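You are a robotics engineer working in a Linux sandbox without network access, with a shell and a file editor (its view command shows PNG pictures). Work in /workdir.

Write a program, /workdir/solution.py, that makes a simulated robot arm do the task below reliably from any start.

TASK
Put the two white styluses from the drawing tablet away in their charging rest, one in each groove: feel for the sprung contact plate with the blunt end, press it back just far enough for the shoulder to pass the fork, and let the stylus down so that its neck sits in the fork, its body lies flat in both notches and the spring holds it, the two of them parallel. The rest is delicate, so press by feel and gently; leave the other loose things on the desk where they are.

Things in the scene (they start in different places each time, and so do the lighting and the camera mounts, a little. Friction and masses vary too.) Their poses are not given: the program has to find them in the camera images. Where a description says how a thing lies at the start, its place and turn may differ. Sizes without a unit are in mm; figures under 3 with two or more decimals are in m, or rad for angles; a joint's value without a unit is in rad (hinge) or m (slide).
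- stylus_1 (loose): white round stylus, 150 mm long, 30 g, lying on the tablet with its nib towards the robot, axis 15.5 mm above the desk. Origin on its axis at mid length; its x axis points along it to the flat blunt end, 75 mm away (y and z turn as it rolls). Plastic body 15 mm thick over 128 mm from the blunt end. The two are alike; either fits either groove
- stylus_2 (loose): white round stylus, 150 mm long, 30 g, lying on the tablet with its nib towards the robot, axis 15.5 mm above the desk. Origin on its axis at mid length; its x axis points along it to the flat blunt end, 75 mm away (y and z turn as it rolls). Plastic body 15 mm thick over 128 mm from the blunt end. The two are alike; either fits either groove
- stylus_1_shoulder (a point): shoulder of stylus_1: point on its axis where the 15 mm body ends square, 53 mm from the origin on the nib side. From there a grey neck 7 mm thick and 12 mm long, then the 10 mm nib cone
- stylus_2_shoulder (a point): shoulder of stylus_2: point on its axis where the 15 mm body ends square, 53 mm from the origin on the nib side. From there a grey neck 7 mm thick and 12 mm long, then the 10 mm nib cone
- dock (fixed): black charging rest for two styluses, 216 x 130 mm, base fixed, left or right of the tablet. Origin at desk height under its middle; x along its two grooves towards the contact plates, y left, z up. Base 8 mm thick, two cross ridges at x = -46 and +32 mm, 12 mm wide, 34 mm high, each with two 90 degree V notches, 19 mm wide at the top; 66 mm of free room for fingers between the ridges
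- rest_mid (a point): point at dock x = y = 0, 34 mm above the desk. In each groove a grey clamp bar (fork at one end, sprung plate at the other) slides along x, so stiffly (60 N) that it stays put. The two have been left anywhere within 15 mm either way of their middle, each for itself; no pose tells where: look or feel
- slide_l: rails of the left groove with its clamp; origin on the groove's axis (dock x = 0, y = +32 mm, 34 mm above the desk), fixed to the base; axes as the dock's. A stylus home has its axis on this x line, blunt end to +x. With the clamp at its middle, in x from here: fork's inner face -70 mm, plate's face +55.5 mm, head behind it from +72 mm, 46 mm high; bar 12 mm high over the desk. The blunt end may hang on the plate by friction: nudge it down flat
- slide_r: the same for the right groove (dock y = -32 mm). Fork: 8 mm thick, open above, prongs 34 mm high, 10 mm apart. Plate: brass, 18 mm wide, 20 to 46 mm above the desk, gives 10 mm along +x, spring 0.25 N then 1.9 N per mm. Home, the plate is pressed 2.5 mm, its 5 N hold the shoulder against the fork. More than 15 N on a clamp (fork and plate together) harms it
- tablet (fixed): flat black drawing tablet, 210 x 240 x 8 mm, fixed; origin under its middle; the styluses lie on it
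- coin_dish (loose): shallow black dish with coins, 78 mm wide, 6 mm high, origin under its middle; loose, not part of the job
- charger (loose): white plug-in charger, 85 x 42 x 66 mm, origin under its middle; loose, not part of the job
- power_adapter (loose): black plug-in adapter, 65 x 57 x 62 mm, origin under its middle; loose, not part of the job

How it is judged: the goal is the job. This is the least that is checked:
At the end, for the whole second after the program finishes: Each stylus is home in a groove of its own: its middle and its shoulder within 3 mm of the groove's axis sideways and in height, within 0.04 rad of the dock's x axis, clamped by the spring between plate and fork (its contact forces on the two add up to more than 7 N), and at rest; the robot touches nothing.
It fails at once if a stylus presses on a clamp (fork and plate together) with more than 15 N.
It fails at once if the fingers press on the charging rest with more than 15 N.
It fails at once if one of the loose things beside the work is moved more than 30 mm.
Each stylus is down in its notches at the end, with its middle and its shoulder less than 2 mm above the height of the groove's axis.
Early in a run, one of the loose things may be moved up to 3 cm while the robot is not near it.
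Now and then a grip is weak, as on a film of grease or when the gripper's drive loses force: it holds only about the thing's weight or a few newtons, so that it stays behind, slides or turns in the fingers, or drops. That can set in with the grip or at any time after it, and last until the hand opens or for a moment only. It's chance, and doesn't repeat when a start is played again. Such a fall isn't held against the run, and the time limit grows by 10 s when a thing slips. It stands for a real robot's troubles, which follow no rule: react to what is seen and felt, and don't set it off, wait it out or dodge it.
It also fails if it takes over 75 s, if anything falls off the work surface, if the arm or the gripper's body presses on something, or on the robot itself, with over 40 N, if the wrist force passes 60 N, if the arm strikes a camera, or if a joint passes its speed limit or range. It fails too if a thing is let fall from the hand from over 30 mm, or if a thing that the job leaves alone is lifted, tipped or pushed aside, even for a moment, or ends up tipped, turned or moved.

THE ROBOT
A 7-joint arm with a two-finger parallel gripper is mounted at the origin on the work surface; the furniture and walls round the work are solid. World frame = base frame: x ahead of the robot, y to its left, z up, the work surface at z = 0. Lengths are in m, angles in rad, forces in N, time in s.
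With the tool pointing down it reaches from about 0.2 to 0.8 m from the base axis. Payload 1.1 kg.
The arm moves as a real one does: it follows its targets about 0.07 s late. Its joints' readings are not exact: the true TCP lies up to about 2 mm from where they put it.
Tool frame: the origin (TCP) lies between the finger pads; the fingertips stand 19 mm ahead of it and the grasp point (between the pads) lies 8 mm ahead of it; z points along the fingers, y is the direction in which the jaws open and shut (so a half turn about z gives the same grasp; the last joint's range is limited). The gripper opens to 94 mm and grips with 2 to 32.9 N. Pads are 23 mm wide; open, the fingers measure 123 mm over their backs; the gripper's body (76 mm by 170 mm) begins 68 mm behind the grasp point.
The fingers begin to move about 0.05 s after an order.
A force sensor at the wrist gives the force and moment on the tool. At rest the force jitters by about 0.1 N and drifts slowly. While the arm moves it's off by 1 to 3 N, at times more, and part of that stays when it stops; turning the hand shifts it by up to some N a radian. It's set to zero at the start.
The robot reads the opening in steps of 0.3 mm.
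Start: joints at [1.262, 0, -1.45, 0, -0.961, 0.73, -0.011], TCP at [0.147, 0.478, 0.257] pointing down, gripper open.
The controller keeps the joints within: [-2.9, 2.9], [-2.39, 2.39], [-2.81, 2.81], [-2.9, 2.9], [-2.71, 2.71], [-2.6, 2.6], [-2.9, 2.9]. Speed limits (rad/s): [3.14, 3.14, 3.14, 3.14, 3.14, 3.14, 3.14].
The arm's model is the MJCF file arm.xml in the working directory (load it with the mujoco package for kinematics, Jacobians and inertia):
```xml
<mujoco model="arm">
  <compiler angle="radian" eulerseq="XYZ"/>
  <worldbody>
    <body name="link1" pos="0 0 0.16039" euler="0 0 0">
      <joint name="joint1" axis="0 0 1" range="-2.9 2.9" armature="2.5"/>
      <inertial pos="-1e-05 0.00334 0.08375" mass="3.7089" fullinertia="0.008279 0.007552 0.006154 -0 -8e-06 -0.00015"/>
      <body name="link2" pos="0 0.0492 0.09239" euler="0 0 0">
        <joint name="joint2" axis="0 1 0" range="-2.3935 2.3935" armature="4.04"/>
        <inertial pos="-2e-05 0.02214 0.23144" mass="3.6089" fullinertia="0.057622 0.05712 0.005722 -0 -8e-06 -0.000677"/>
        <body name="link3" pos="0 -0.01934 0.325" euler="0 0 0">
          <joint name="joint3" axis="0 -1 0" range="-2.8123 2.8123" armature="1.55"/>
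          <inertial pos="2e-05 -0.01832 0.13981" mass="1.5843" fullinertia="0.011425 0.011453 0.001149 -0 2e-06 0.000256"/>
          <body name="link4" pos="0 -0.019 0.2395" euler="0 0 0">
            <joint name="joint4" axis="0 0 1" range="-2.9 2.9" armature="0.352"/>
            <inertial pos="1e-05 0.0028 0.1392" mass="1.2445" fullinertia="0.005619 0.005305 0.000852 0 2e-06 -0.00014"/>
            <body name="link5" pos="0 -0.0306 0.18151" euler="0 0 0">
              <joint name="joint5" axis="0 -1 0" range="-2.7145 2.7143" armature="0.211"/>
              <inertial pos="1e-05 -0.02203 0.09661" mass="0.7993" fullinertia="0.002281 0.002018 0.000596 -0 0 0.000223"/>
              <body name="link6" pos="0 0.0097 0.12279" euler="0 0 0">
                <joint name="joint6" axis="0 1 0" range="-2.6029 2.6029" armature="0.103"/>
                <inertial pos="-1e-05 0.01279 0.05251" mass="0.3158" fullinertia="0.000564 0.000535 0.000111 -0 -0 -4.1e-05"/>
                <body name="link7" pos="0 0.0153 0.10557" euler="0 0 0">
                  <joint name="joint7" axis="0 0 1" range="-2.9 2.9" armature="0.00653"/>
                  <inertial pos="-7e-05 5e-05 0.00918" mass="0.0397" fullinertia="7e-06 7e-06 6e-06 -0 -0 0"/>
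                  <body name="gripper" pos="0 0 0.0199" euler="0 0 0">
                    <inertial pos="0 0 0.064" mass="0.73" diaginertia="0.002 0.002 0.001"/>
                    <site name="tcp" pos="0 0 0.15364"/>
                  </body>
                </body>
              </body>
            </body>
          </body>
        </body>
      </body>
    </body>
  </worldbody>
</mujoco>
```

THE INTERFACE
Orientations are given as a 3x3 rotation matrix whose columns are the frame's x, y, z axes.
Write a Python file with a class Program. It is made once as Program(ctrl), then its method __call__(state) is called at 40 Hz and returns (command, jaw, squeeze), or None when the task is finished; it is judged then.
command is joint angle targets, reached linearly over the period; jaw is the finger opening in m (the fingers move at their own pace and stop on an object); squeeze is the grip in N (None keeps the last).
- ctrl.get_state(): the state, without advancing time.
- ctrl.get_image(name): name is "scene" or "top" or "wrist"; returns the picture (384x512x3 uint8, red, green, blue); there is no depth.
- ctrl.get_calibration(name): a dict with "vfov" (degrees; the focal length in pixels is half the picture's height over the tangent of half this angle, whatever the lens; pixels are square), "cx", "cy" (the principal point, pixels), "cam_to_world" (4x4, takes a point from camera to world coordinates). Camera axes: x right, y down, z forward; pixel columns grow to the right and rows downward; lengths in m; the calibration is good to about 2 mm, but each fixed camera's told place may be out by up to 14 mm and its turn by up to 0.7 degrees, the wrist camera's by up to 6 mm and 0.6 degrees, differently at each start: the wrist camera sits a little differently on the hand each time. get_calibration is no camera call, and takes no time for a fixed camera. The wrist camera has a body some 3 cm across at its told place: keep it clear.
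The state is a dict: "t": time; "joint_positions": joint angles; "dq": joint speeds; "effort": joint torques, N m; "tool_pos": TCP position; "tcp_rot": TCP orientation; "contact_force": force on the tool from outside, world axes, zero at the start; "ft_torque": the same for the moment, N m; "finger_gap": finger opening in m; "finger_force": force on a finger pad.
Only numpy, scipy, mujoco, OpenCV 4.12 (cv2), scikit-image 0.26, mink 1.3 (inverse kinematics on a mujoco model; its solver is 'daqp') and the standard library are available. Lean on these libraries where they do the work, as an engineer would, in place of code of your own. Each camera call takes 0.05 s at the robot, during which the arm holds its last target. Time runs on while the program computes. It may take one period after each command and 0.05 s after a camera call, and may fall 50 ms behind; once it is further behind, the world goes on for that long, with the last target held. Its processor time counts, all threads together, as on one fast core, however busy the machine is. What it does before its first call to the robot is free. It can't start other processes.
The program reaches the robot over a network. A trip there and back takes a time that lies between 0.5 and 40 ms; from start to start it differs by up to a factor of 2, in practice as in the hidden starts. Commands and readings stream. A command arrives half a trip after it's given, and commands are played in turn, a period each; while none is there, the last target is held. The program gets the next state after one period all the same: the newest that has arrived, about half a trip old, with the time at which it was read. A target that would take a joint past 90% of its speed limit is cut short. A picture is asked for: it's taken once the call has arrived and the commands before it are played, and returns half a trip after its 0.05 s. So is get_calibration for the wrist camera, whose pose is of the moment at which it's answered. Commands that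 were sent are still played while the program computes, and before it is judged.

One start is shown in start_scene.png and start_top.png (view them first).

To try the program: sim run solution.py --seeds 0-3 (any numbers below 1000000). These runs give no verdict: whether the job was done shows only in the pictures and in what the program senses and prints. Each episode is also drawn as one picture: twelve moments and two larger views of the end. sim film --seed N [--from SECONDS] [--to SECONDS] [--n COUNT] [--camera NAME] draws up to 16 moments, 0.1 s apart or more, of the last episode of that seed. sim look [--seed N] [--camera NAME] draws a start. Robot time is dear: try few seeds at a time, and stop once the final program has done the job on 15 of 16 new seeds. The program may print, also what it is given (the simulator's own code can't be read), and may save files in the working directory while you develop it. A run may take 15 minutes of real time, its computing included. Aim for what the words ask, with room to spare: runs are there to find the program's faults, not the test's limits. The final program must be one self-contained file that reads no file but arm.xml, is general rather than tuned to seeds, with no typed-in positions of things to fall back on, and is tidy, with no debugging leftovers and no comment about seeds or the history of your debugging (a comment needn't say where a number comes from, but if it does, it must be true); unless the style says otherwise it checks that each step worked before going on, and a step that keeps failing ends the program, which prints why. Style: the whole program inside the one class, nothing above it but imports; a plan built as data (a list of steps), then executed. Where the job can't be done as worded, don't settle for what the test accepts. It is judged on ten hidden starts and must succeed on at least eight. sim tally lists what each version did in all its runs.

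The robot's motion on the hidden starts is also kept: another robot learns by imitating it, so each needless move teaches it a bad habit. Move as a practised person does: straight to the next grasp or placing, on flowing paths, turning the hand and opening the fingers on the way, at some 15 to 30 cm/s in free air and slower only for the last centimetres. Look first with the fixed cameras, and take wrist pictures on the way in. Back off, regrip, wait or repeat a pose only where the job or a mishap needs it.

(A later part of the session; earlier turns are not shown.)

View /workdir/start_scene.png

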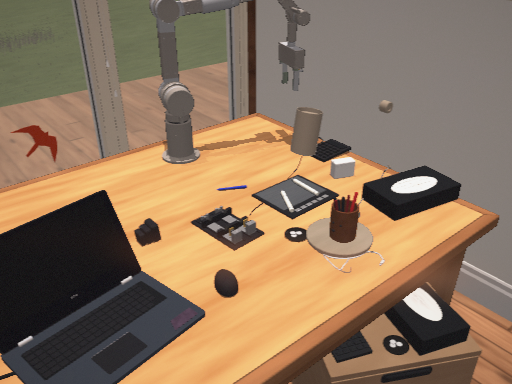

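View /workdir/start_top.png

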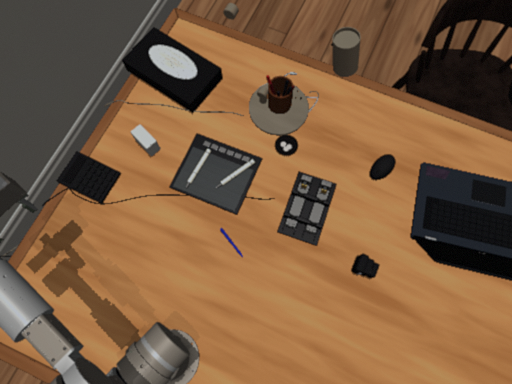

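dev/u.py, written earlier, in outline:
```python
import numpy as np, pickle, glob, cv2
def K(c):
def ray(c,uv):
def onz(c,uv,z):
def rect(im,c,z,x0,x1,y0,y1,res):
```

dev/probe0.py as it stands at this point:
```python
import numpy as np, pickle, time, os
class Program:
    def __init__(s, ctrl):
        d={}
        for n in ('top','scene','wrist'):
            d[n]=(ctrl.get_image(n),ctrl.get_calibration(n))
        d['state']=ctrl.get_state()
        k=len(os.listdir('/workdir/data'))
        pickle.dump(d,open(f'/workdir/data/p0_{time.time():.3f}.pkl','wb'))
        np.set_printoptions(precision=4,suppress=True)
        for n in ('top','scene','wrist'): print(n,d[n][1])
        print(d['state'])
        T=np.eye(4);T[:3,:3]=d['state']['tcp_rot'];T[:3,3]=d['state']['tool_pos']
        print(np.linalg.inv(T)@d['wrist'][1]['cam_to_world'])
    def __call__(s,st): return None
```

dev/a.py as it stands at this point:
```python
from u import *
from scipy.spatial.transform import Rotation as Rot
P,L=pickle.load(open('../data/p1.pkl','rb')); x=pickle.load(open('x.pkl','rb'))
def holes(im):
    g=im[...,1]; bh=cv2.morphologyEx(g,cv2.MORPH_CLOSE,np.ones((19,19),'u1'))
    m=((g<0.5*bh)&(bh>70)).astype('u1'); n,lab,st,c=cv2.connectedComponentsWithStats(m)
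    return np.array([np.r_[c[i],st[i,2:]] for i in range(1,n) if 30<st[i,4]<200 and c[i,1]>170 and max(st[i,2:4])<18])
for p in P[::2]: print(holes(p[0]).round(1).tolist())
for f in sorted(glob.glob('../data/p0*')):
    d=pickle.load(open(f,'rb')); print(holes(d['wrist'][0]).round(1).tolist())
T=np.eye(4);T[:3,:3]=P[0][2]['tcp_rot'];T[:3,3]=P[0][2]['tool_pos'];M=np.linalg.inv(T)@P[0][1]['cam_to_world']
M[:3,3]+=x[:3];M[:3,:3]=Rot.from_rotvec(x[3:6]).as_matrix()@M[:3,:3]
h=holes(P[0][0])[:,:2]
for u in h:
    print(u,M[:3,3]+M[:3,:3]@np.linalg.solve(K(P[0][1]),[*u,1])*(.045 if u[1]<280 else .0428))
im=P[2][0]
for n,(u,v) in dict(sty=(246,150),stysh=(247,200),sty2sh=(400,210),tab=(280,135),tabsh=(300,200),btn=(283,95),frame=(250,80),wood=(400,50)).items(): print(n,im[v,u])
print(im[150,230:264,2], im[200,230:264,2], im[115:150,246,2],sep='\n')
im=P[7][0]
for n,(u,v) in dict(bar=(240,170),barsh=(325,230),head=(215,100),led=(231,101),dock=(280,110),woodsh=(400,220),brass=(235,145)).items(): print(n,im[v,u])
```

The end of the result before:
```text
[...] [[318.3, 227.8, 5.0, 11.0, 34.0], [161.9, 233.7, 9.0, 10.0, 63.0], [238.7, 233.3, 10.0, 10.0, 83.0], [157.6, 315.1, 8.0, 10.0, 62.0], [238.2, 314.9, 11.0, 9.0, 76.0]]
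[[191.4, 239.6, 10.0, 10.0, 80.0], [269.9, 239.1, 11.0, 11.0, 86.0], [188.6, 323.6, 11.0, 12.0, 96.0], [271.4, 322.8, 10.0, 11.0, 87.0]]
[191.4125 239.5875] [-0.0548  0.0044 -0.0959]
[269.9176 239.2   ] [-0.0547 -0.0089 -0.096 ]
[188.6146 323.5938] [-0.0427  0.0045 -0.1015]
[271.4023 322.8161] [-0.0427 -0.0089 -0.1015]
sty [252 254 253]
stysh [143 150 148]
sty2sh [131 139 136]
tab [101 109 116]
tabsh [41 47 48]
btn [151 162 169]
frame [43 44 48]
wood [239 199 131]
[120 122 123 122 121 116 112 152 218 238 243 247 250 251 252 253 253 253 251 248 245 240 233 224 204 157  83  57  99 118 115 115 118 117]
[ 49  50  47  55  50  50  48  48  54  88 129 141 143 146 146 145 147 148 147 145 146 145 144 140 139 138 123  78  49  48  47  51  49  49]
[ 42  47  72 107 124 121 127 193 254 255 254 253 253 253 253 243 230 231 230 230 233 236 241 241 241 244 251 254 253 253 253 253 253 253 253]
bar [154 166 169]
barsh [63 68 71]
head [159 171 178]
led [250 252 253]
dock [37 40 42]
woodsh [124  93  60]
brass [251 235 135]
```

```bash
cd /workdir; cat > solution.py <<'E'
import itertools
import types

import cv2
import mink
import mujoco
import numpy as np
from scipy.interpolate import BPoly
from scipy.ndimage import gaussian_filter1d
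from scipy.optimize import least_squares
from scipy.spatial.transform import Rotation


class Program:
    """Puts the two styluses from the tablet into their charging rest.

    Frames are 4x4 matrices. A pose is (x, y, z, yaw, pitch): a frame whose x axis points to a
    stylus's blunt end, which a positive pitch lowers. The hand frame is the tool frame turned
    into that sense (z up), so the wrist camera watches the blunt end.
    """

    DT = 0.025

    # Stylus, tablet and rest (m, N)
    RADIUS, BODY = 0.0075, 0.128
    SLAB = 0.008
    TABLET_HALF, DOCK_HALF = (0.105, 0.120), (0.108, 0.065)
    GROOVE_Y, GROOVE_Z = (0.032, -0.032), 0.034
    PLATE_X, CLAMP_PLAY = 0.0555, 0.015
    LAMP_BEHIND_PLATE, LAMP_Z = 0.0275, 0.050
    BAR_HALF, BAR_Z = 0.0162, 0.012
    PRELOAD, SPRING, HOME_PRESS = 0.25, 1900.0, 0.0025

    # Hand
    TOOL_TO_HAND = np.diag([-1.0, 1.0, -1.0, 1.0])
    FINGERTIP = 0.019
    BRACKET_HOLES = np.array([[0.0548, 0.0044, 0.0959], [0.0547, -0.0089, 0.0960],
                              [0.0427, 0.0045, 0.1015], [0.0427, -0.0089, 0.1015]])
    SQUEEZE, JAW_OPEN, JAW_CLEAR = 30.0, 0.040, 0.028

    # Joint servos: stiffness, the lag that undoes their damping lead, and dry friction
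    SERVO_KP = np.array([1600.0, 2060.0, 1150.0, 400.0, 400.0, 360.0, 143.0])
    SERVO_LEAD = np.array([0.072, 0.073, 0.061, 0.033, 0.033, 0.03, 0.03])
    FRICTION = np.array([7.8, 9.4, 5.6, 1.1, 1.15, 0.7, 0.18])

    # Technique
    SPEED = 0.27
    TIP_GAP = 0.002
    CARRY_Z = 0.062
    TILT = 0.07
    ENTRY_RISE = 0.002
    PASS_PRESS = 0.004
    SEAT_FORCE = 6.0

    class Mishap(Exception):
        """A step's check failed."""

    def __init__(self, ctrl):
        self.ctrl = ctrl
        self.model = mujoco.MjModel.from_xml_path("arm.xml")
        self.arm = mink.Configuration(self.model)
        self.reach = mink.FrameTask("tcp", "site", 1.0, 0.5, lm_damping=1e-6)
        self.posture = mink.PostureTask(self.model, [1e-4, 1e-4, 1e-4, 2e-2, 1e-4, 2e-3, 1e-4])

        self.state = ctrl.get_state()
        self.q = np.array(self.state["joint_positions"])
        self.arm.update(self.q)
        self.posture.set_target(self.q)
        self.pose = self.pose_of(self.hand())
        self.dq, self.slip_way, self.wound, self.boost = np.zeros((4, 7))
        self.jaw = self.state["finger_gap"]
        self.forces = [np.array(self.state["contact_force"])]
        self.tare = np.zeros(3)
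        self.held = None

        self.plan = [("survey", None)]
        for job in range(2):
            self.plan += [(step, job) for step in ("sight", "grasp", "carry", "press", "seat", "release")]
        self.plan += [("withdraw", None)]
        self.run = self.execute()

    def __call__(self, state):
        self.state = state
        self.forces = self.forces[-7:] + [np.array(state["contact_force"])]
        return next(self.run, None)

    def execute(self):
        for step, job in self.plan:
            try:
                yield from getattr(self, step)(job)
            except self.Mishap as why:
                print(f"stopping, {step} failed: {why}")
                return

    # ------------------------------------------------------------------ steps

    def survey(self, _):
        """Find tablet, rest and styluses from above; refine from the wrist on the way in."""
        top = self.picture("top")
        wrist = self.picture("wrist")
        told = self.ctrl.get_calibration("wrist")
        self.mount = np.linalg.inv(self.hand()) @ np.array(told["cam_to_world"])
        holes = self.find_holes(wrist)
        self.tablet = self.find_slab(top, self.TABLET_HALF)
        self.dock = self.find_slab(top, self.DOCK_HALF)
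        self.plates = np.full(2, self.PLATE_X)
        lying = self.frame(self.tablet) @ self.frame([0, 0, self.SLAB + self.RADIUS, 0, 0])
        found = self.find_styluses(top, lying, 0.12, 1.0, count=2)
        if len(found) < 2:
            raise self.Mishap("two styluses are not to be seen on the tablet")
        # The stylus nearer the rest goes first, into the far groove: nothing is carried over another.
        found.sort(key=lambda s: np.linalg.norm(s[:2] - self.dock[:2]))
        tablet_left = (np.linalg.inv(self.frame(self.dock)) @ self.frame(self.tablet))[1, 3] > 0
        self.grooves = (1, 0) if tablet_left else (0, 1)

        look = (self.tablet + found[0]) / 2
        look[2:] = 0.18, found[0][3], 0
        self.jaw = self.JAW_OPEN
        yield from self.move(self.shifted(look, -0.07))
        rough = self.frame(self.tablet)
        self.view = self.picture("wrist")
        self.fit_tablet(self.view, holes)
        error = self.frame(self.tablet)[:3, 3] - rough[:3, 3]
        for pose in [self.dock] + found:
            pose[:3] += error
        self.styluses = found

    def sight(self, job):
        """Fix the stylus's place with the wrist camera."""
        guess = self.styluses[job]
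        if self.view is None:
            look = self.shifted(guess, -0.02, 0.085)
            self.jaw = self.JAW_CLEAR
            yield from self.move(look, [self.raised(0.10), self.shifted(look, 0, 0.01)])
            self.jaw = self.JAW_OPEN
            self.view = self.picture("wrist")
        view, self.view = self.view, None
        found = self.find_styluses(view, self.frame(guess), 0.05, 0.4)
        end = self.trace_stylus(view, self.frame(self.shifted(found[0], self.BODY / 2)), 0.025) if found else None
        if end is None:
            raise self.Mishap("the stylus is not where it was")
        self.styluses[job] = self.shifted(self.pose_of(end), -self.BODY / 2)

    def grasp(self, job):
        """Grip the middle of the body, and note how the stylus sits in the hand."""
        stylus = self.styluses[job]
        grip = self.shifted(stylus, 0, self.FINGERTIP + self.TIP_GAP - self.RADIUS)
        yield from self.move(grip, [self.shifted(grip, 0, 0.06), self.shifted(grip, 0, 0.03)], soft=True)
        self.jaw = 0.0
        for _ in range(30):
            yield self.command(self.pose)
            if self.state["finger_force"] > 0.6 * self.SQUEEZE:
                break
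        if abs(self.state["finger_gap"] - 2 * self.RADIUS) > 0.003:
            raise self.Mishap("the fingers closed on no stylus")
        view = self.picture("wrist")
        sink = stylus[2] - view.hand[2, 3]
        end = self.trace_stylus(view, view.hand @ self.frame([self.BODY / 2, 0, sink, 0, 0]), 0.012)
        if end is None:
            raise self.Mishap("no stylus is to be seen in the hand")
        self.held = np.linalg.inv(view.hand) @ end

    def carry(self, job):
        """Bring the stylus over its groove and look at both."""
        over = self.in_groove(job, self.PLATE_X - self.CLAMP_PLAY, 0, self.CARRY_Z - self.GROOVE_Z, 0)
        yield from self.move(over, [self.raised(over[2] + 0.005), self.between(over, 0.15, 0.025), self.between(over, 0.85, 0.01)])
        yield from self.wait(0.1)
        view = self.picture("wrist")
        self.fit_dock(view)
        end = self.trace_stylus(view, view.hand @ self.held, 0.012)
        if end is None:
            raise self.Mishap("no stylus is to be seen in the hand")
        self.seen_held = np.linalg.inv(view.hand) @ end

    def press(self, job):
        """Dip the blunt end in front of the plate, feel for it and press it back."""
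        plate = self.plates[self.grooves[job]]
        self.aim = np.array([plate - 0.003, 0.0, self.ENTRY_RISE, self.TILT])
        entry = self.in_groove(job, *self.aim)
        yield from self.move(entry, [self.shifted(entry, 0, 0.01)], speed=0.08, soft=True)
        self.zero_force()
        self.felt = plate
        for _ in range(120):
            force = yield from self.feel(job, self.PASS_PRESS)
            if force[0] > self.spring_force(self.PASS_PRESS) - 0.7:
                return
        raise self.Mishap("the plate was not felt")

    def seat(self, job):
        """Keep the plate pressed, let the nib end down, then ease off and push the body flat."""
        for u in np.linspace(0, 1, 36):
            self.aim[3] = self.TILT * (1 + np.cos(np.pi * u)) / 2
            yield from self.feel(job, self.PASS_PRESS)
        firm = 0
        for _ in range(120):
            force = yield from self.feel(job, self.HOME_PRESS + 0.0003)
            self.aim[2] -= self.DT * np.clip(0.001 * (self.SEAT_FORCE + 1 - force[2]), -0.005, 0.005)
            firm += force[2] > self.SEAT_FORCE
            if firm > 12:
                return
        raise self.Mishap("the notches were not felt")

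    def release(self, job):
        """Let go, and check that the spring holds the stylus."""
        self.jaw = self.JAW_CLEAR
        yield from self.wait(0.3)
        self.held = None
        view = self.picture("wrist")
        home = self.frame(self.dock) @ self.frame([self.plates[self.grooves[job]] + self.HOME_PRESS,
                                                   self.GROOVE_Y[self.grooves[job]], self.GROOVE_Z, 0, 0])
        end = self.trace_stylus(view, home, 0.012)
        self.seen_home = None if end is None else np.linalg.inv(home) @ end

    def withdraw(self, _):
        yield from self.move(self.shifted(self.raised(0.14), -0.04), [self.raised(0.11)])
        self.picture("wrist")

    # ------------------------------------------------------------------ feel

    def spring_force(self, travel):
        return self.PRELOAD + self.SPRING * travel

    def zero_force(self):
        self.tare = np.mean(self.forces[-5:], axis=0)

    def force(self):
        return np.mean(self.forces[-2:], axis=0) - self.tare

    def held_end(self):
        """The pose of the held stylus's blunt end in the rest's frame, by the joint readings."""
        return self.pose_of(np.linalg.inv(self.frame(self.dock)) @ self.hand() @ self.held)

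    def feel(self, job, travel):
        """One period of pressing the plate back by `travel`; returns (push, side, up) forces."""
        force = self.frame(self.dock)[:3, :3].T @ self.force() * [-1, 1, 1]
        if force[0] > 1.5:
            self.felt += 0.3 * (self.held_end()[0] - (force[0] - self.PRELOAD) / self.SPRING - self.felt)
        else:
            self.felt = max(self.felt, self.held_end()[0] - 0.0007)
        self.aim[0] += self.DT * np.clip(7 * (self.felt + travel - self.aim[0]), -0.012, 0.012)
        self.aim[1] += self.DT * 0.0006 * (force[1] - np.clip(force[1], -1, 1))
        yield self.command(self.in_groove(job, *self.aim))
        return force

    # ------------------------------------------------------------------ geometry

    @staticmethod
    def frame(pose):
        cy, sy, cp, sp = np.cos(pose[3]), np.sin(pose[3]), np.cos(pose[4]), np.sin(pose[4])
        return np.array([[cy * cp, -sy, cy * sp, pose[0]], [sy * cp, cy, sy * sp, pose[1]],
                         [-sp, 0, cp, pose[2]], [0, 0, 0, 1]])

    @staticmethod
    def pose_of(frame):
        return np.r_[frame[:3, 3], np.arctan2(frame[1, 0], frame[0, 0]), -np.arcsin(frame[2, 0])]

    @staticmethod
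    def place(frame, points):
        return points @ frame[:3, :3].T + frame[:3, 3]

    def shifted(self, pose, ahead, up=0.0):
        return pose + np.r_[self.frame(pose)[:3, 0] * ahead + [0, 0, up], 0, 0]

    def raised(self, z):
        return np.r_[self.pose[:2], max(z, self.pose[2]), self.pose[3:]]

    def between(self, goal, share, up):
        pose = self.pose + share * (goal - self.pose)
        pose[2] = max(goal[2], self.pose[2]) + up
        return pose

    def hand(self):
        tool = np.eye(4)
        tool[:3, :3], tool[:3, 3] = self.state["tcp_rot"], self.state["tool_pos"]
        return tool @ self.TOOL_TO_HAND

    def in_groove(self, job, x, aside, rise, tilt):
        """The hand's pose that puts the held stylus's blunt end at that place in the job's groove."""
        end = self.frame([x, self.GROOVE_Y[self.grooves[job]] + aside, self.GROOVE_Z + rise, 0, tilt])
        return self.pose_of(self.frame(self.dock) @ end @ np.linalg.inv(self.held))

    # ------------------------------------------------------------------ motion

    def command(self, pose):
        """The command for a hand pose, with the joints' friction and inertia fed forward."""
        self.pose = np.array(pose)
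        self.reach.set_target(mink.SE3.from_matrix(self.frame(pose) @ self.TOOL_TO_HAND))
        for _ in range(2):
            self.arm.integrate_inplace(mink.solve_ik(self.arm, [self.reach, self.posture], 1.0, "daqp", 1e-9), 1.0)
        q = self.arm.q
        dq = (q - self.q) / self.DT
        inertial = self.arm.get_inertia_matrix() @ (dq - self.dq) / self.DT
        behind = q - self.state["joint_positions"]
        behind -= np.clip(behind, -4e-4, 4e-4)
        self.slip_way = np.clip(self.slip_way + (q - self.q) / 3e-4 + 150 * behind, -1, 1)
        # The servos' integrators take the friction over while the arm is slow.
        owed = self.slip_way * self.FRICTION / self.SERVO_KP - self.wound
        if np.abs(dq).max() < 0.3:
            self.wound += 3.2 * self.DT * owed
        self.boost += (owed + inertial / self.SERVO_KP - self.boost) * (1 - np.exp(-self.DT / self.SERVO_LEAD))
        self.q, self.dq = q, dq
        return q + self.boost, self.jaw, self.SQUEEZE

    def wait(self, seconds):
        for _ in range(round(seconds / self.DT)):
            yield self.command(self.pose)

    def move(self, goal, bends=(), speed=SPEED, soft=False):
        """Follow the Bezier curve to `goal`, easing in and out; a soft move ends more slowly."""
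        path = BPoly(np.array([self.pose, *bends, goal])[:, None], [0, 1])(np.linspace(0, 1, 400))
        along = np.r_[0, np.cumsum(np.linalg.norm(np.diff(path, axis=0) * [1, 1, 1, 0.15, 0.15], axis=1))]
        start, stop = 0.4, 0.7 if soft else 0.5
        duration = max(along[-1] / speed + (start + stop) / 2, 0.7)
        t = np.arange(self.DT / 2, duration, self.DT)
        pace = (np.sin(np.pi / 2 * np.minimum(t / start, 1)) * np.sin(np.pi / 2 * np.minimum((duration - t) / stop, 1))) ** 2
        for s in np.cumsum(pace) / pace.sum() * along[-1]:
            yield self.command([np.interp(s, along, column) for column in path.T])

    # ------------------------------------------------------------------ vision

    def picture(self, name):
        """A view: the image, its camera, and maps of how wooden and how white each pixel is."""
        if name != "wrist" or not hasattr(self, "lens"):
            told = self.ctrl.get_calibration(name)
        else:
            told = self.lens
        image = self.ctrl.get_image(name).astype(np.float32)
        self.state = self.ctrl.get_state()
        return self.make_view(name, image, told, self.hand())

    def make_view(self, name, image, told, hand):
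        red, green, blue = cv2.split(image)
        warm = red - blue
        view = types.SimpleNamespace(
            green=green, blue=blue, hand=hand, camera=np.array(told["cam_to_world"]), rows=len(image),
            focal=len(image) / 2 / np.tan(np.radians(told["vfov"]) / 2), centre=np.array([told["cx"], told["cy"]]),
            wood=np.clip(warm / (0.4 * np.percentile(warm[::8, ::8], 85)), 0, 1),
            white=np.maximum(np.minimum(red, blue) - 1.5 * np.maximum(-warm, 0) - 0.7 * np.maximum(warm - 20, 0), 0))
        if name == "wrist":
            self.lens = told
            if hasattr(self, "clear_rows"):
                view.camera, view.rows = hand @ self.mount, self.clear_rows
        return view

    @staticmethod
    def project(view, points, camera=None):
        camera = view.camera if camera is None else camera
        local = (points - camera[:3, 3]) @ camera[:3, :3]
        return view.focal * local[..., :2] / local[..., 2:] + view.centre

    @staticmethod
    def sample(view, channel, pixels):
        """The channel at those pixels; NaN outside the picture and where the hand is in the way."""
        return cv2.remap(channel[:view.rows], pixels.astype(np.float32), None, cv2.INTER_LINEAR,
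                         borderMode=cv2.BORDER_CONSTANT, borderValue=np.nan)

    def rectify(self, view, channel, frame, xs, ys):
        """The channel over a grid in the frame's xy plane: rows along x, columns along y."""
        points = frame[:3, 3] + xs[:, None, None] * frame[:3, 0] + ys[None, :, None] * frame[:3, 1]
        return self.sample(view, channel, self.project(view, points))

    def find_slab(self, view, half):
        """The rough pose of the black rectangle of that size which lies on the desk within reach."""
        step = 0.004
        xs, ys = np.arange(0.1, 0.95, step), np.arange(-0.65, 0.65, step)
        dark = np.nan_to_num(0.5 - self.rectify(view, view.wood, self.frame([0, 0, self.SLAB, 0, 0]), xs, ys))
        gx, gy = np.meshgrid(*[np.arange(-45, 46) * step] * 2, indexing="ij")
        best = (-1.0, None)
        for yaw in np.arange(-1.0, 1.01, 0.08):
            c, s = np.cos(yaw), np.sin(yaw)
            out = np.maximum(abs(c * gx + s * gy) - half[0], abs(c * gy - s * gx) - half[1])
            inside, rim = out < 0, (out > 0) & (out < 0.016)
            border = inside & (out > -0.016)
            kernel = (inside / inside.sum() + border / border.sum()) / 2 - rim / rim.sum()
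            _, score, _, (j, i) = cv2.minMaxLoc(cv2.filter2D(dark, -1, kernel.astype(np.float32), borderType=cv2.BORDER_CONSTANT))
            best = max(best, (score, [xs[i], ys[j], 0, yaw, 0]), key=lambda b: b[0])
        self.slab_score = best[0]
        if best[0] < 0.6:
            raise self.Mishap("the tablet or the rest is not to be seen")
        return self.fit_slab(view, np.array(best[1]), half, (4, 2), 1e-5)

    def outline(self, view, pose, half):
        """Points on a slab's silhouette, in its frame, with their outward normals."""
        eye = self.place(np.linalg.inv(self.frame(pose)), view.camera[:3, 3])
        points, normals = [], []
        for axis, sign in itertools.product((0, 1), (1, -1)):
            run = np.arange(0.008 - half[1 - axis], half[1 - axis] - 0.007, 0.003)
            side = np.zeros((len(run), 3))
            side[:, axis], side[:, 1 - axis] = sign * half[axis], run
            side[:, 2] = 0.0 if sign * eye[axis] > half[axis] else self.SLAB
            points.append(side)
            normals.append(np.tile(sign * np.eye(3)[axis], (len(run), 1)))
        return np.vstack(points), np.vstack(normals)

    def find_edges(self, view, pose, points, normals, cue, span):
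        """Where, within `span` pixels along each normal, the cue steps up: (points, pixels, pixel normals)."""
        frame = self.frame(pose)
        pixels = self.project(view, self.place(frame, points))
        tangent = self.project(view, self.place(frame, points + 1e-3 * np.cross(normals, [0, 0, 1]))) - pixels
        across = tangent[:, ::-1] * [1, -1] / np.linalg.norm(tangent, axis=1, keepdims=True)
        offsets = np.arange(-span - 3, span + 3.1, 0.25)
        lines = pixels[:, None] + across[:, None] * offsets[:, None]
        rise = gaussian_filter1d(self.sample(view, cue, lines), 3, axis=1, order=1)[:, 12:-12]
        sharp = gaussian_filter1d(self.sample(view, view.green, lines), 3, axis=1, order=1)
        rise = np.nan_to_num(rise)
        near = rise.argmax(1)[:, None] + 12 + np.arange(-5, 6)
        weight = np.maximum(np.take_along_axis(sharp, near, 1), 1e-6) ** 6
        offset = (weight * offsets[near]).sum(1) / weight.sum(1)
        good = (rise.max(1) > 0.03) & np.isfinite(offset)
        return points[good], (pixels + across * offset[:, None])[good], across[good]

    def edge_misses(self, view, pose, edges, camera=None):
        points, pixels, across = edges
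        return ((self.project(view, self.place(self.frame(pose), points), camera) - pixels) * across).sum(1)

    @staticmethod
    def solve(misses, size, scale):
        return least_squares(misses, np.zeros(size), loss="cauchy", f_scale=scale, x_scale=1e-3, max_nfev=12, xtol=1e-3).x

    def fit_slab(self, view, pose, half, spans, height_doubt):
        for span in spans:
            edges = self.find_edges(view, pose, *self.outline(view, pose, half), view.wood, span)
            if len(edges[0]) < 30:
                raise self.Mishap("too little of the tablet or the rest is in view")
            step = self.solve(lambda d: np.r_[self.edge_misses(view, pose + np.r_[d, 0], edges), d[2] / height_doubt], 4, span / 4)
            pose = pose + np.r_[step, 0]
        return pose

    def find_holes(self, view):
        """The pixels of the four holes in the camera bracket."""
        around = cv2.morphologyEx(view.green, cv2.MORPH_CLOSE, np.ones((19, 19), np.uint8))
        _, _, stats, spots = cv2.connectedComponentsWithStats((view.green < 0.55 * around).astype(np.uint8))
        expected = self.project(view, self.BRACKET_HOLES, self.mount)
        spots = spots[(stats[:, 4] > 30) & (stats[:, 2:4].max(1) < 19) & (stats[:, 2:4].min(1) > 5)]
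        pattern = expected - expected.mean(0)
        best = (2.5, None)
        for four in itertools.product(*[spots[np.linalg.norm(spots - e, axis=1) < 65] for e in expected]):
            shape = four - np.mean(four, axis=0)
            scale = np.clip((shape * pattern).sum() / (pattern ** 2).sum(), 0.8, 1.25)
            best = min(best, (np.std(shape - scale * pattern), np.array(four)), key=lambda b: b[0])
        if best[1] is None:
            raise self.Mishap("the camera bracket is not to be seen")
        self.clear_rows = int(min(best[1][:, 1].min() - 32, 215))
        return best[1]

    def fit_tablet(self, view, holes):
        """Fit the tablet's pose and the wrist camera's true seat to the bracket's holes and the tablet's outline."""
        told = self.mount

        def seat(d):
            mount = told.copy()
            mount[:3, :3] = Rotation.from_rotvec(d[3:6]).as_matrix() @ told[:3, :3]
            mount[:3, 3] += d[:3]
            return mount

        def hole_misses(d):
            return np.r_[(self.project(view, self.BRACKET_HOLES, seat(d)) - holes).ravel() / 0.5, d[:3] / 0.004, d[3:6] / 0.006]

        def misses(d):
            outline = self.edge_misses(view, pose + np.r_[d[6:], 0], edges, view.hand @ seat(d))
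            return np.r_[np.arcsinh(outline / 0.3) * 0.3, hole_misses(d), (pose[2] + d[8]) / 0.002]

        start = least_squares(hole_misses, np.zeros(6), method="lm", x_scale=1e-3).x
        view.camera = view.hand @ seat(start)
        pose = self.fit_slab(view, self.tablet, self.TABLET_HALF, (30, 8), 1e-5)
        edges = self.find_edges(view, pose, *self.outline(view, pose, self.TABLET_HALF), view.wood, 3)
        d = least_squares(misses, np.r_[start, np.zeros(4)], method="lm", x_scale=1e-3, xtol=1e-4).x
        self.mount, self.tablet = seat(d), pose + np.r_[d[6:], 0]
        view.camera = view.hand @ self.mount

    def find_lamp(self, view, pose, groove):
        """The pixel of the white lamp on that groove's clamp head, or None."""
        step = 0.0004
        middle = self.PLATE_X + self.LAMP_BEHIND_PLATE
        xs, ys = np.arange(-0.026, 0.026, step), np.arange(-0.008, 0.008, step)
        frame = self.frame(pose) @ self.frame([middle, self.GROOVE_Y[groove], self.LAMP_Z, 0, 0])
        patch = np.nan_to_num(self.rectify(view, view.blue, frame, xs, ys), nan=255)
        ring = cv2.circle(np.zeros((21, 21), np.uint8), (10, 10), 10, 1)
        spot = (cv2.GaussianBlur(patch, (0, 0), 2) - cv2.dilate(patch, ring))[10:-10, 10:-10]
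        if spot.max() < 8:
            return None
        i, j = np.array(np.unravel_index(spot.argmax(), spot.shape)) + 10
        near = patch[i - 8:i + 9, j - 8:j + 9]
        weight = np.maximum(near - (0.6 * np.median(near) + 0.4 * near.max()), 0)
        centre = [weight.sum(1) @ xs[i - 8:i + 9] / weight.sum(), weight.sum(0) @ ys[j - 8:j + 9] / weight.sum(), 0]
        return self.project(view, self.place(frame, np.array(centre)))

    def fit_dock(self, view):
        """Fit the rest's pose and its plates' places to its outline and the lamps on the clamps."""
        pose = self.fit_slab(view, self.dock, self.DOCK_HALF, (16, 4), 1e-5)
        edges = self.find_edges(view, pose, *self.outline(view, pose, self.DOCK_HALF), view.wood, 2)
        lamps = {groove: self.find_lamp(view, pose, groove) for groove in range(2)}
        lamps = {groove: pixel for groove, pixel in lamps.items() if pixel is not None}

        def misses(d):
            moved = pose + np.r_[d[:4], 0]
            rows = [np.arcsinh(self.edge_misses(view, moved, edges) / 0.2) * 0.2, d[[0, 4, 5]] / 0.05,
                    [(moved[2] - self.tablet[2]) / 0.003]]
            for groove, pixel in lamps.items():
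                lamp = [self.plates[groove] + d[4 + groove] + self.LAMP_BEHIND_PLATE, self.GROOVE_Y[groove], self.LAMP_Z]
                rows.append(2 * (self.project(view, self.place(self.frame(moved), np.array(lamp))) - pixel))
            return np.concatenate(rows)

        d = least_squares(misses, np.zeros(6), method="lm", x_scale=1e-3, xtol=1e-4).x
        self.dock, self.plates = pose + np.r_[d[:4], 0], self.plates + d[4:]

    def find_styluses(self, view, frame, span, turn, count=1):
        """Rough poses of the middles of white rods in the frame's plane, best first."""
        step = 0.002
        xs = np.arange(-span - 0.07, span + 0.07, step)
        ys = np.arange(-span - 0.012, span + 0.012, step)
        found = []
        for yaw in np.arange(-turn, turn + 0.01, 0.05):
            turned = frame @ self.frame([0, 0, 0, yaw, 0])
            level = np.sqrt(self.rectify(view, view.white, turned, xs, ys))
            middle = np.minimum(level[:, 4:-8], level[:, 8:-4])
            ridge = np.nan_to_num(middle - np.maximum(level[:, :-12], level[:, 12:]))
            score = cv2.blur(np.clip(ridge, -2, 5), (3, round(self.BODY / step)), borderType=cv2.BORDER_CONSTANT)
            score = score[35:-35]
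            for _ in range(count):
                _, best, _, (j, i) = cv2.minMaxLoc(score)
                found.append((best, self.pose_of(turned @ self.frame([xs[i + 35], ys[j + 6], 0, 0, 0]))))
                score[:, max(j - 10, 0):j + 11] = 0
        poses = []
        for score, pose in sorted(found, key=lambda f: -f[0]):
            if score > 0.7 and all(np.linalg.norm(pose[:2] - other[:2]) > 0.04 for other in poses):
                poses.append(pose)
        return poses[:count]

    def trace_stylus(self, view, frame, span):
        """The frame of a stylus's blunt end, sought in the given frame's plane near its origin, or None."""
        step = 0.00025
        half = round(self.RADIUS / step)
        for play in (0.005, 0.002):
            xs, ys = np.arange(-0.11, -0.002, 0.001), np.arange(-0.016, 0.0161, step)
            rise = gaussian_filter1d(np.minimum(self.rectify(view, view.white, frame, xs, ys), 200), 2, axis=1, order=1)
            sides = []
            for sign in (1, -1):
                window = abs(ys + sign * self.RADIUS) < play
                strength = np.nan_to_num(sign * rise[:, window])
                weight = np.maximum(strength, 1e-3) ** 6
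                sides.append((weight @ ys[window] / weight.sum(1), strength.max(1)))
            (right, a), (left, b) = sides
            good = (np.minimum(a, b) > 2) & (abs(left - right - 2 * self.RADIUS) < 0.0025)
            if good.sum() < 15:
                return None
            middles = np.c_[xs, (left + right) / 2][good] * 1e4
            dx, dy, x, y = cv2.fitLine(middles.astype(np.float32), cv2.DIST_HUBER, 0, 0.01, 1e-4).ravel()
            frame = frame @ self.frame([0, (y - x * dy / dx) / 1e4, 0, np.arctan(dy / dx), 0])
            self.width = np.median((left - right)[good])
        xs = np.arange(-span - 0.008, span + 0.008, step)
        strip = self.rectify(view, view.white, frame, xs, np.array([-0.0105, -0.003, 0, 0.003, 0.0105]))
        middle = strip[:, 1:4].mean(1)
        ridge = np.nan_to_num(np.clip(np.log((middle + 20) / (strip[:, [0, 4]].max(1) + 20)), 0, 0.4))
        drop = np.convolve(ridge, np.r_[-np.ones(half), np.ones(half)] / half, "same")
        drop[:half] = drop[-half:] = 0
        if drop.max() < 0.08:
            return None
        near = slice(drop.argmax() - 8, drop.argmax() + 9)
        weight = np.maximum(-np.nan_to_num(gaussian_filter1d(middle, 2, order=1)[near]), 1e-3) ** 6
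        return frame @ self.frame([weight @ xs[near] / weight.sum(), 0, 0, 0, 0])
E
cat > dev/mk.py <<'E'
"""Builds dev/run.py: solution.py plus a recorder."""
import sys
src=open('/workdir/solution.py').read().replace('class Program:','class Base:')
extra=open(sys.argv[1]).read() if len(sys.argv)>1 else ''
open('/workdir/dev/run.py','w').write(src+'''

import pickle, time, os, traceback
np.set_printoptions(precision=2,suppress=True,linewidth=170)
class Rec:
    def __init__(s,c,o): s.c=c; s.o=o; s.pics=[]
    def get_state(s): return s.c.get_state()
    def get_calibration(s,n): return s.c.get_calibration(n)
    def get_image(s,n):
        im=s.c.get_image(n); s.pics.append(dict(name=n,im=im,st=s.c.get_state(),step=s.o.cur,cal=s.c.get_calibration(n) if n!='wrist' or len(s.pics)<2 else None)); return im
class Program(Base):
    def __init__(s,c):
        s.cur=None; s.log=[]; s.ev=[]; s.rec=Rec(c,s); s.id=f'{time.time()%1e6:.3f}'
        for n in STEPS:
            if hasattr(s,n): setattr(s,n,s.wrap(n,getattr(s,n)))
        super().__init__(s.rec)
    def wrap(s,n,f):
        def g(j):
            s.cur=(n,j)
            try: yield from f(j)
            finally:
                s.ev.append((n,j,s.state['t'],{k:np.copy(v) for k,v in s.__dict__.items() if k in('mount','tablet','dock','plates','held','styluses','felt','aim')}))
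                P=lambda T: None if T is None else s.pose_of(T)*1e3
                m=f"{s.state['t']:.2f} {n} {j} "
                try:
                    if n=='survey': m+=f'mount {s.mount[:3,3]*1e3} tab {s.tablet*1e3} dock {s.dock*1e3}'
                    if n in('sight','search'): m+=f'{s.styluses[j]*1e3}'
                    if n=='grasp': m+=f"held {P(s.held)} gap {s.state['finger_gap']*1e3:.1f}"
                    if n=='carry': m+=f'dock {s.dock*1e3} pl {s.plates*1e3} held {P(getattr(s,"seen_held",s.held))}'
                    if n in('press','seat'): m+=f'end {s.held_end()*1e3} felt-seen {(s.felt-s.plates[s.grooves[j]])*1e3:.2f} F {s.frame(s.dock)[:3,:3].T@s.force()}'
                    if n=='release': m+=f'home {P(s.seen_home)}'
                except Exception as e: m+=repr(e)
                print(m)
        return g
    def inject(s,st,out): return out
    def __call__(s,st):
        t=time.process_time()
        try: out=super().__call__(st)
        except Exception: print(traceback.format_exc()); out=None
        if out is not None: out=s.inject(st,out)
        s.log.append(dict(st=st,pose=s.pose.copy(),step=s.cur,q=s.q.copy(),cmd=None if out is None else out[0],cpu=time.process_time()-t,tare=s.tare.copy(),felt=getattr(s,'felt',np.nan),held=s.held,dock=getattr(s,'dock',None)))
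        if out is None:
            print('id',s.id); pickle.dump(dict(log=s.log,pics=s.rec.pics,ev=s.ev),open(f'/workdir/data/r_{s.id}.pkl','wb'))
        return out
STEPS='survey sight grasp carry press seat release withdraw search put_down let_go nudge inspect regrip'.split()
'''+extra)
E
cat > dev/off.py <<'E'
from u import *
import os,sys,time; os.chdir('/workdir'); sys.path.insert(0,'/workdir')
from solution import Program
class C:
    def __init__(s,st): s.st=st
    def get_state(s): return s.st
def mk(st): return Program(C(st))
def view(p,name,im,cal,st):
    p.state=st; return p.make_view(name,im.astype('f4'),cal,p.hand())
E
cat > dev/a.py <<'E'
from off import *
for f in sorted(glob.glob('data/p0*')):
    d=pickle.load(open(f,'rb')); p=mk(d['state']); top=view(p,'top',*d['top'],d['state']); w=view(p,'wrist',*d['wrist'],d['state'])
    p.mount=np.linalg.inv(p.hand())@d['wrist'][1]['cam_to_world']; t=time.time(); h=p.find_holes(w); print(h.ravel(),time.time()-t)
    for half in (p.DOCK_HALF,p.TABLET_HALF): T=p.find_slab(top,half); print(T,p.slab_score,time.time()-t)
    S=p.find_styluses(top,p.frame(T+[0,0,.0155,0,0]),.12,1,2); print(S,time.time()-t)
P,L=pickle.load(open('data/p1.pkl','rb'))
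p.tablet=T; v=view(p,'wrist',*P[1]); t=time.time(); p.fit_tablet(v,h); print(p.tablet,p.mount,time.time()-t)
for i in (1,2,3):
  v=view(p,'wrist',*P[i])
  for s in S:
    t=time.time();f=p.find_styluses(v,p.frame(s),.05,.4)
    e=p.trace_stylus(v,p.frame(p.shifted(f[0],.064)),.025) if f else None; print(f,None if e is None else p.pose_of(e),p.width,time.time()-t)
for i in (4,5,6,7,10):
    p.dock=np.array([.58,-.137,0,.12,0]);p.plates=np.full(2,.0555);t=time.time(); p.fit_dock(view(p,'wrist',*P[i])); print(p.dock*1e3,p.plates*1e3,time.time()-t)
E
cd dev; python a.py
```

```text
[161.8551 233.5797 238.6477 233.3523 157.5312 315.1875 238.1807 315.241 ] 0.007873058319091797
[ 0.5607 -0.1319 -0.      0.1715  0.    ] 0.8248162269592285 0.1773362159729004
[ 0.5286  0.1857 -0.      0.1538  0.    ] 0.8362501859664917 0.34108448028564453
[array([ 0.5356,  0.1213,  0.0155, -0.0462, -0.    ]), array([ 0.5283,  0.2501,  0.0155,  0.4538, -0.    ])] 0.41559553146362305
[191.4524 239.7024 269.9195 239.0805 188.5612 323.5816 271.3152 322.8478] 0.003127574920654297
[ 0.5843 -0.1359 -0.      0.1273  0.    ] 0.8552287220954895 0.1702132225036621
[ 0.5625  0.1419 -0.     -0.2031  0.    ] 0.873820424079895 0.33478260040283203
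[array([ 0.5518,  0.091 ,  0.0155, -0.6031, -0.    ]), array([ 0.5712,  0.2109,  0.0155,  0.1969, -0.    ])] 0.41058826446533203
[ 0.5532  0.1455  0.0004 -0.1897  0.    ] [[-0.0076 -0.9652 -0.2613  0.0749]
 [-1.      0.0082 -0.0011 -0.0068]
 [ 0.0031  0.2613 -0.9653  0.1371]
 [ 0.      0.      0.      1.    ]] 0.034233808517456055
[array([ 0.5413,  0.0934,  0.0155, -0.6031, -0.    ])] [ 0.5933  0.0568  0.0155 -0.6011 -0.    ] 0.015318075061407541 0.01815485954284668
[array([ 0.5582,  0.2145,  0.0155,  0.1969, -0.    ])] [ 0.6199  0.2262  0.0155  0.194  -0.    ] 0.015239496576227987 0.017686128616333008
[] None 0.015239496576227987 0.012152910232543945
[array([ 0.5586,  0.2125,  0.0155,  0.1969, -0.    ])] [ 0.619   0.2244  0.0155  0.197  -0.    ] 0.01506092086106807 0.016602754592895508
[] None 0.01506092086106807 0.011374473571777344
[array([ 0.5586,  0.2125,  0.0155,  0.1969, -0.    ])] [ 0.6189  0.224   0.0155  0.1935 -0.    ] 0.015092739778210988 0.017172574996948242
[ 576.6619 -132.3356    0.3391  142.4918    0.    ] [63.5845 59.8974] 0.032756805419921875
[ 576.5481 -132.5422    0.4376  142.0867    0.    ] [63.5787 59.9618] 0.0321047306060791
[ 576.4316 -133.035     0.5762  140.9556    0.    ] [63.7276 60.2448] 0.033972978591918945
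[ 576.337  -133.1241    0.6655  140.4122    0.    ] [63.7084 60.2268] 0.03162407875061035
[ 576.2141 -132.7901    0.423   140.7829    0.    ] [63.6114 60.097 ] 0.032506465911865234
```

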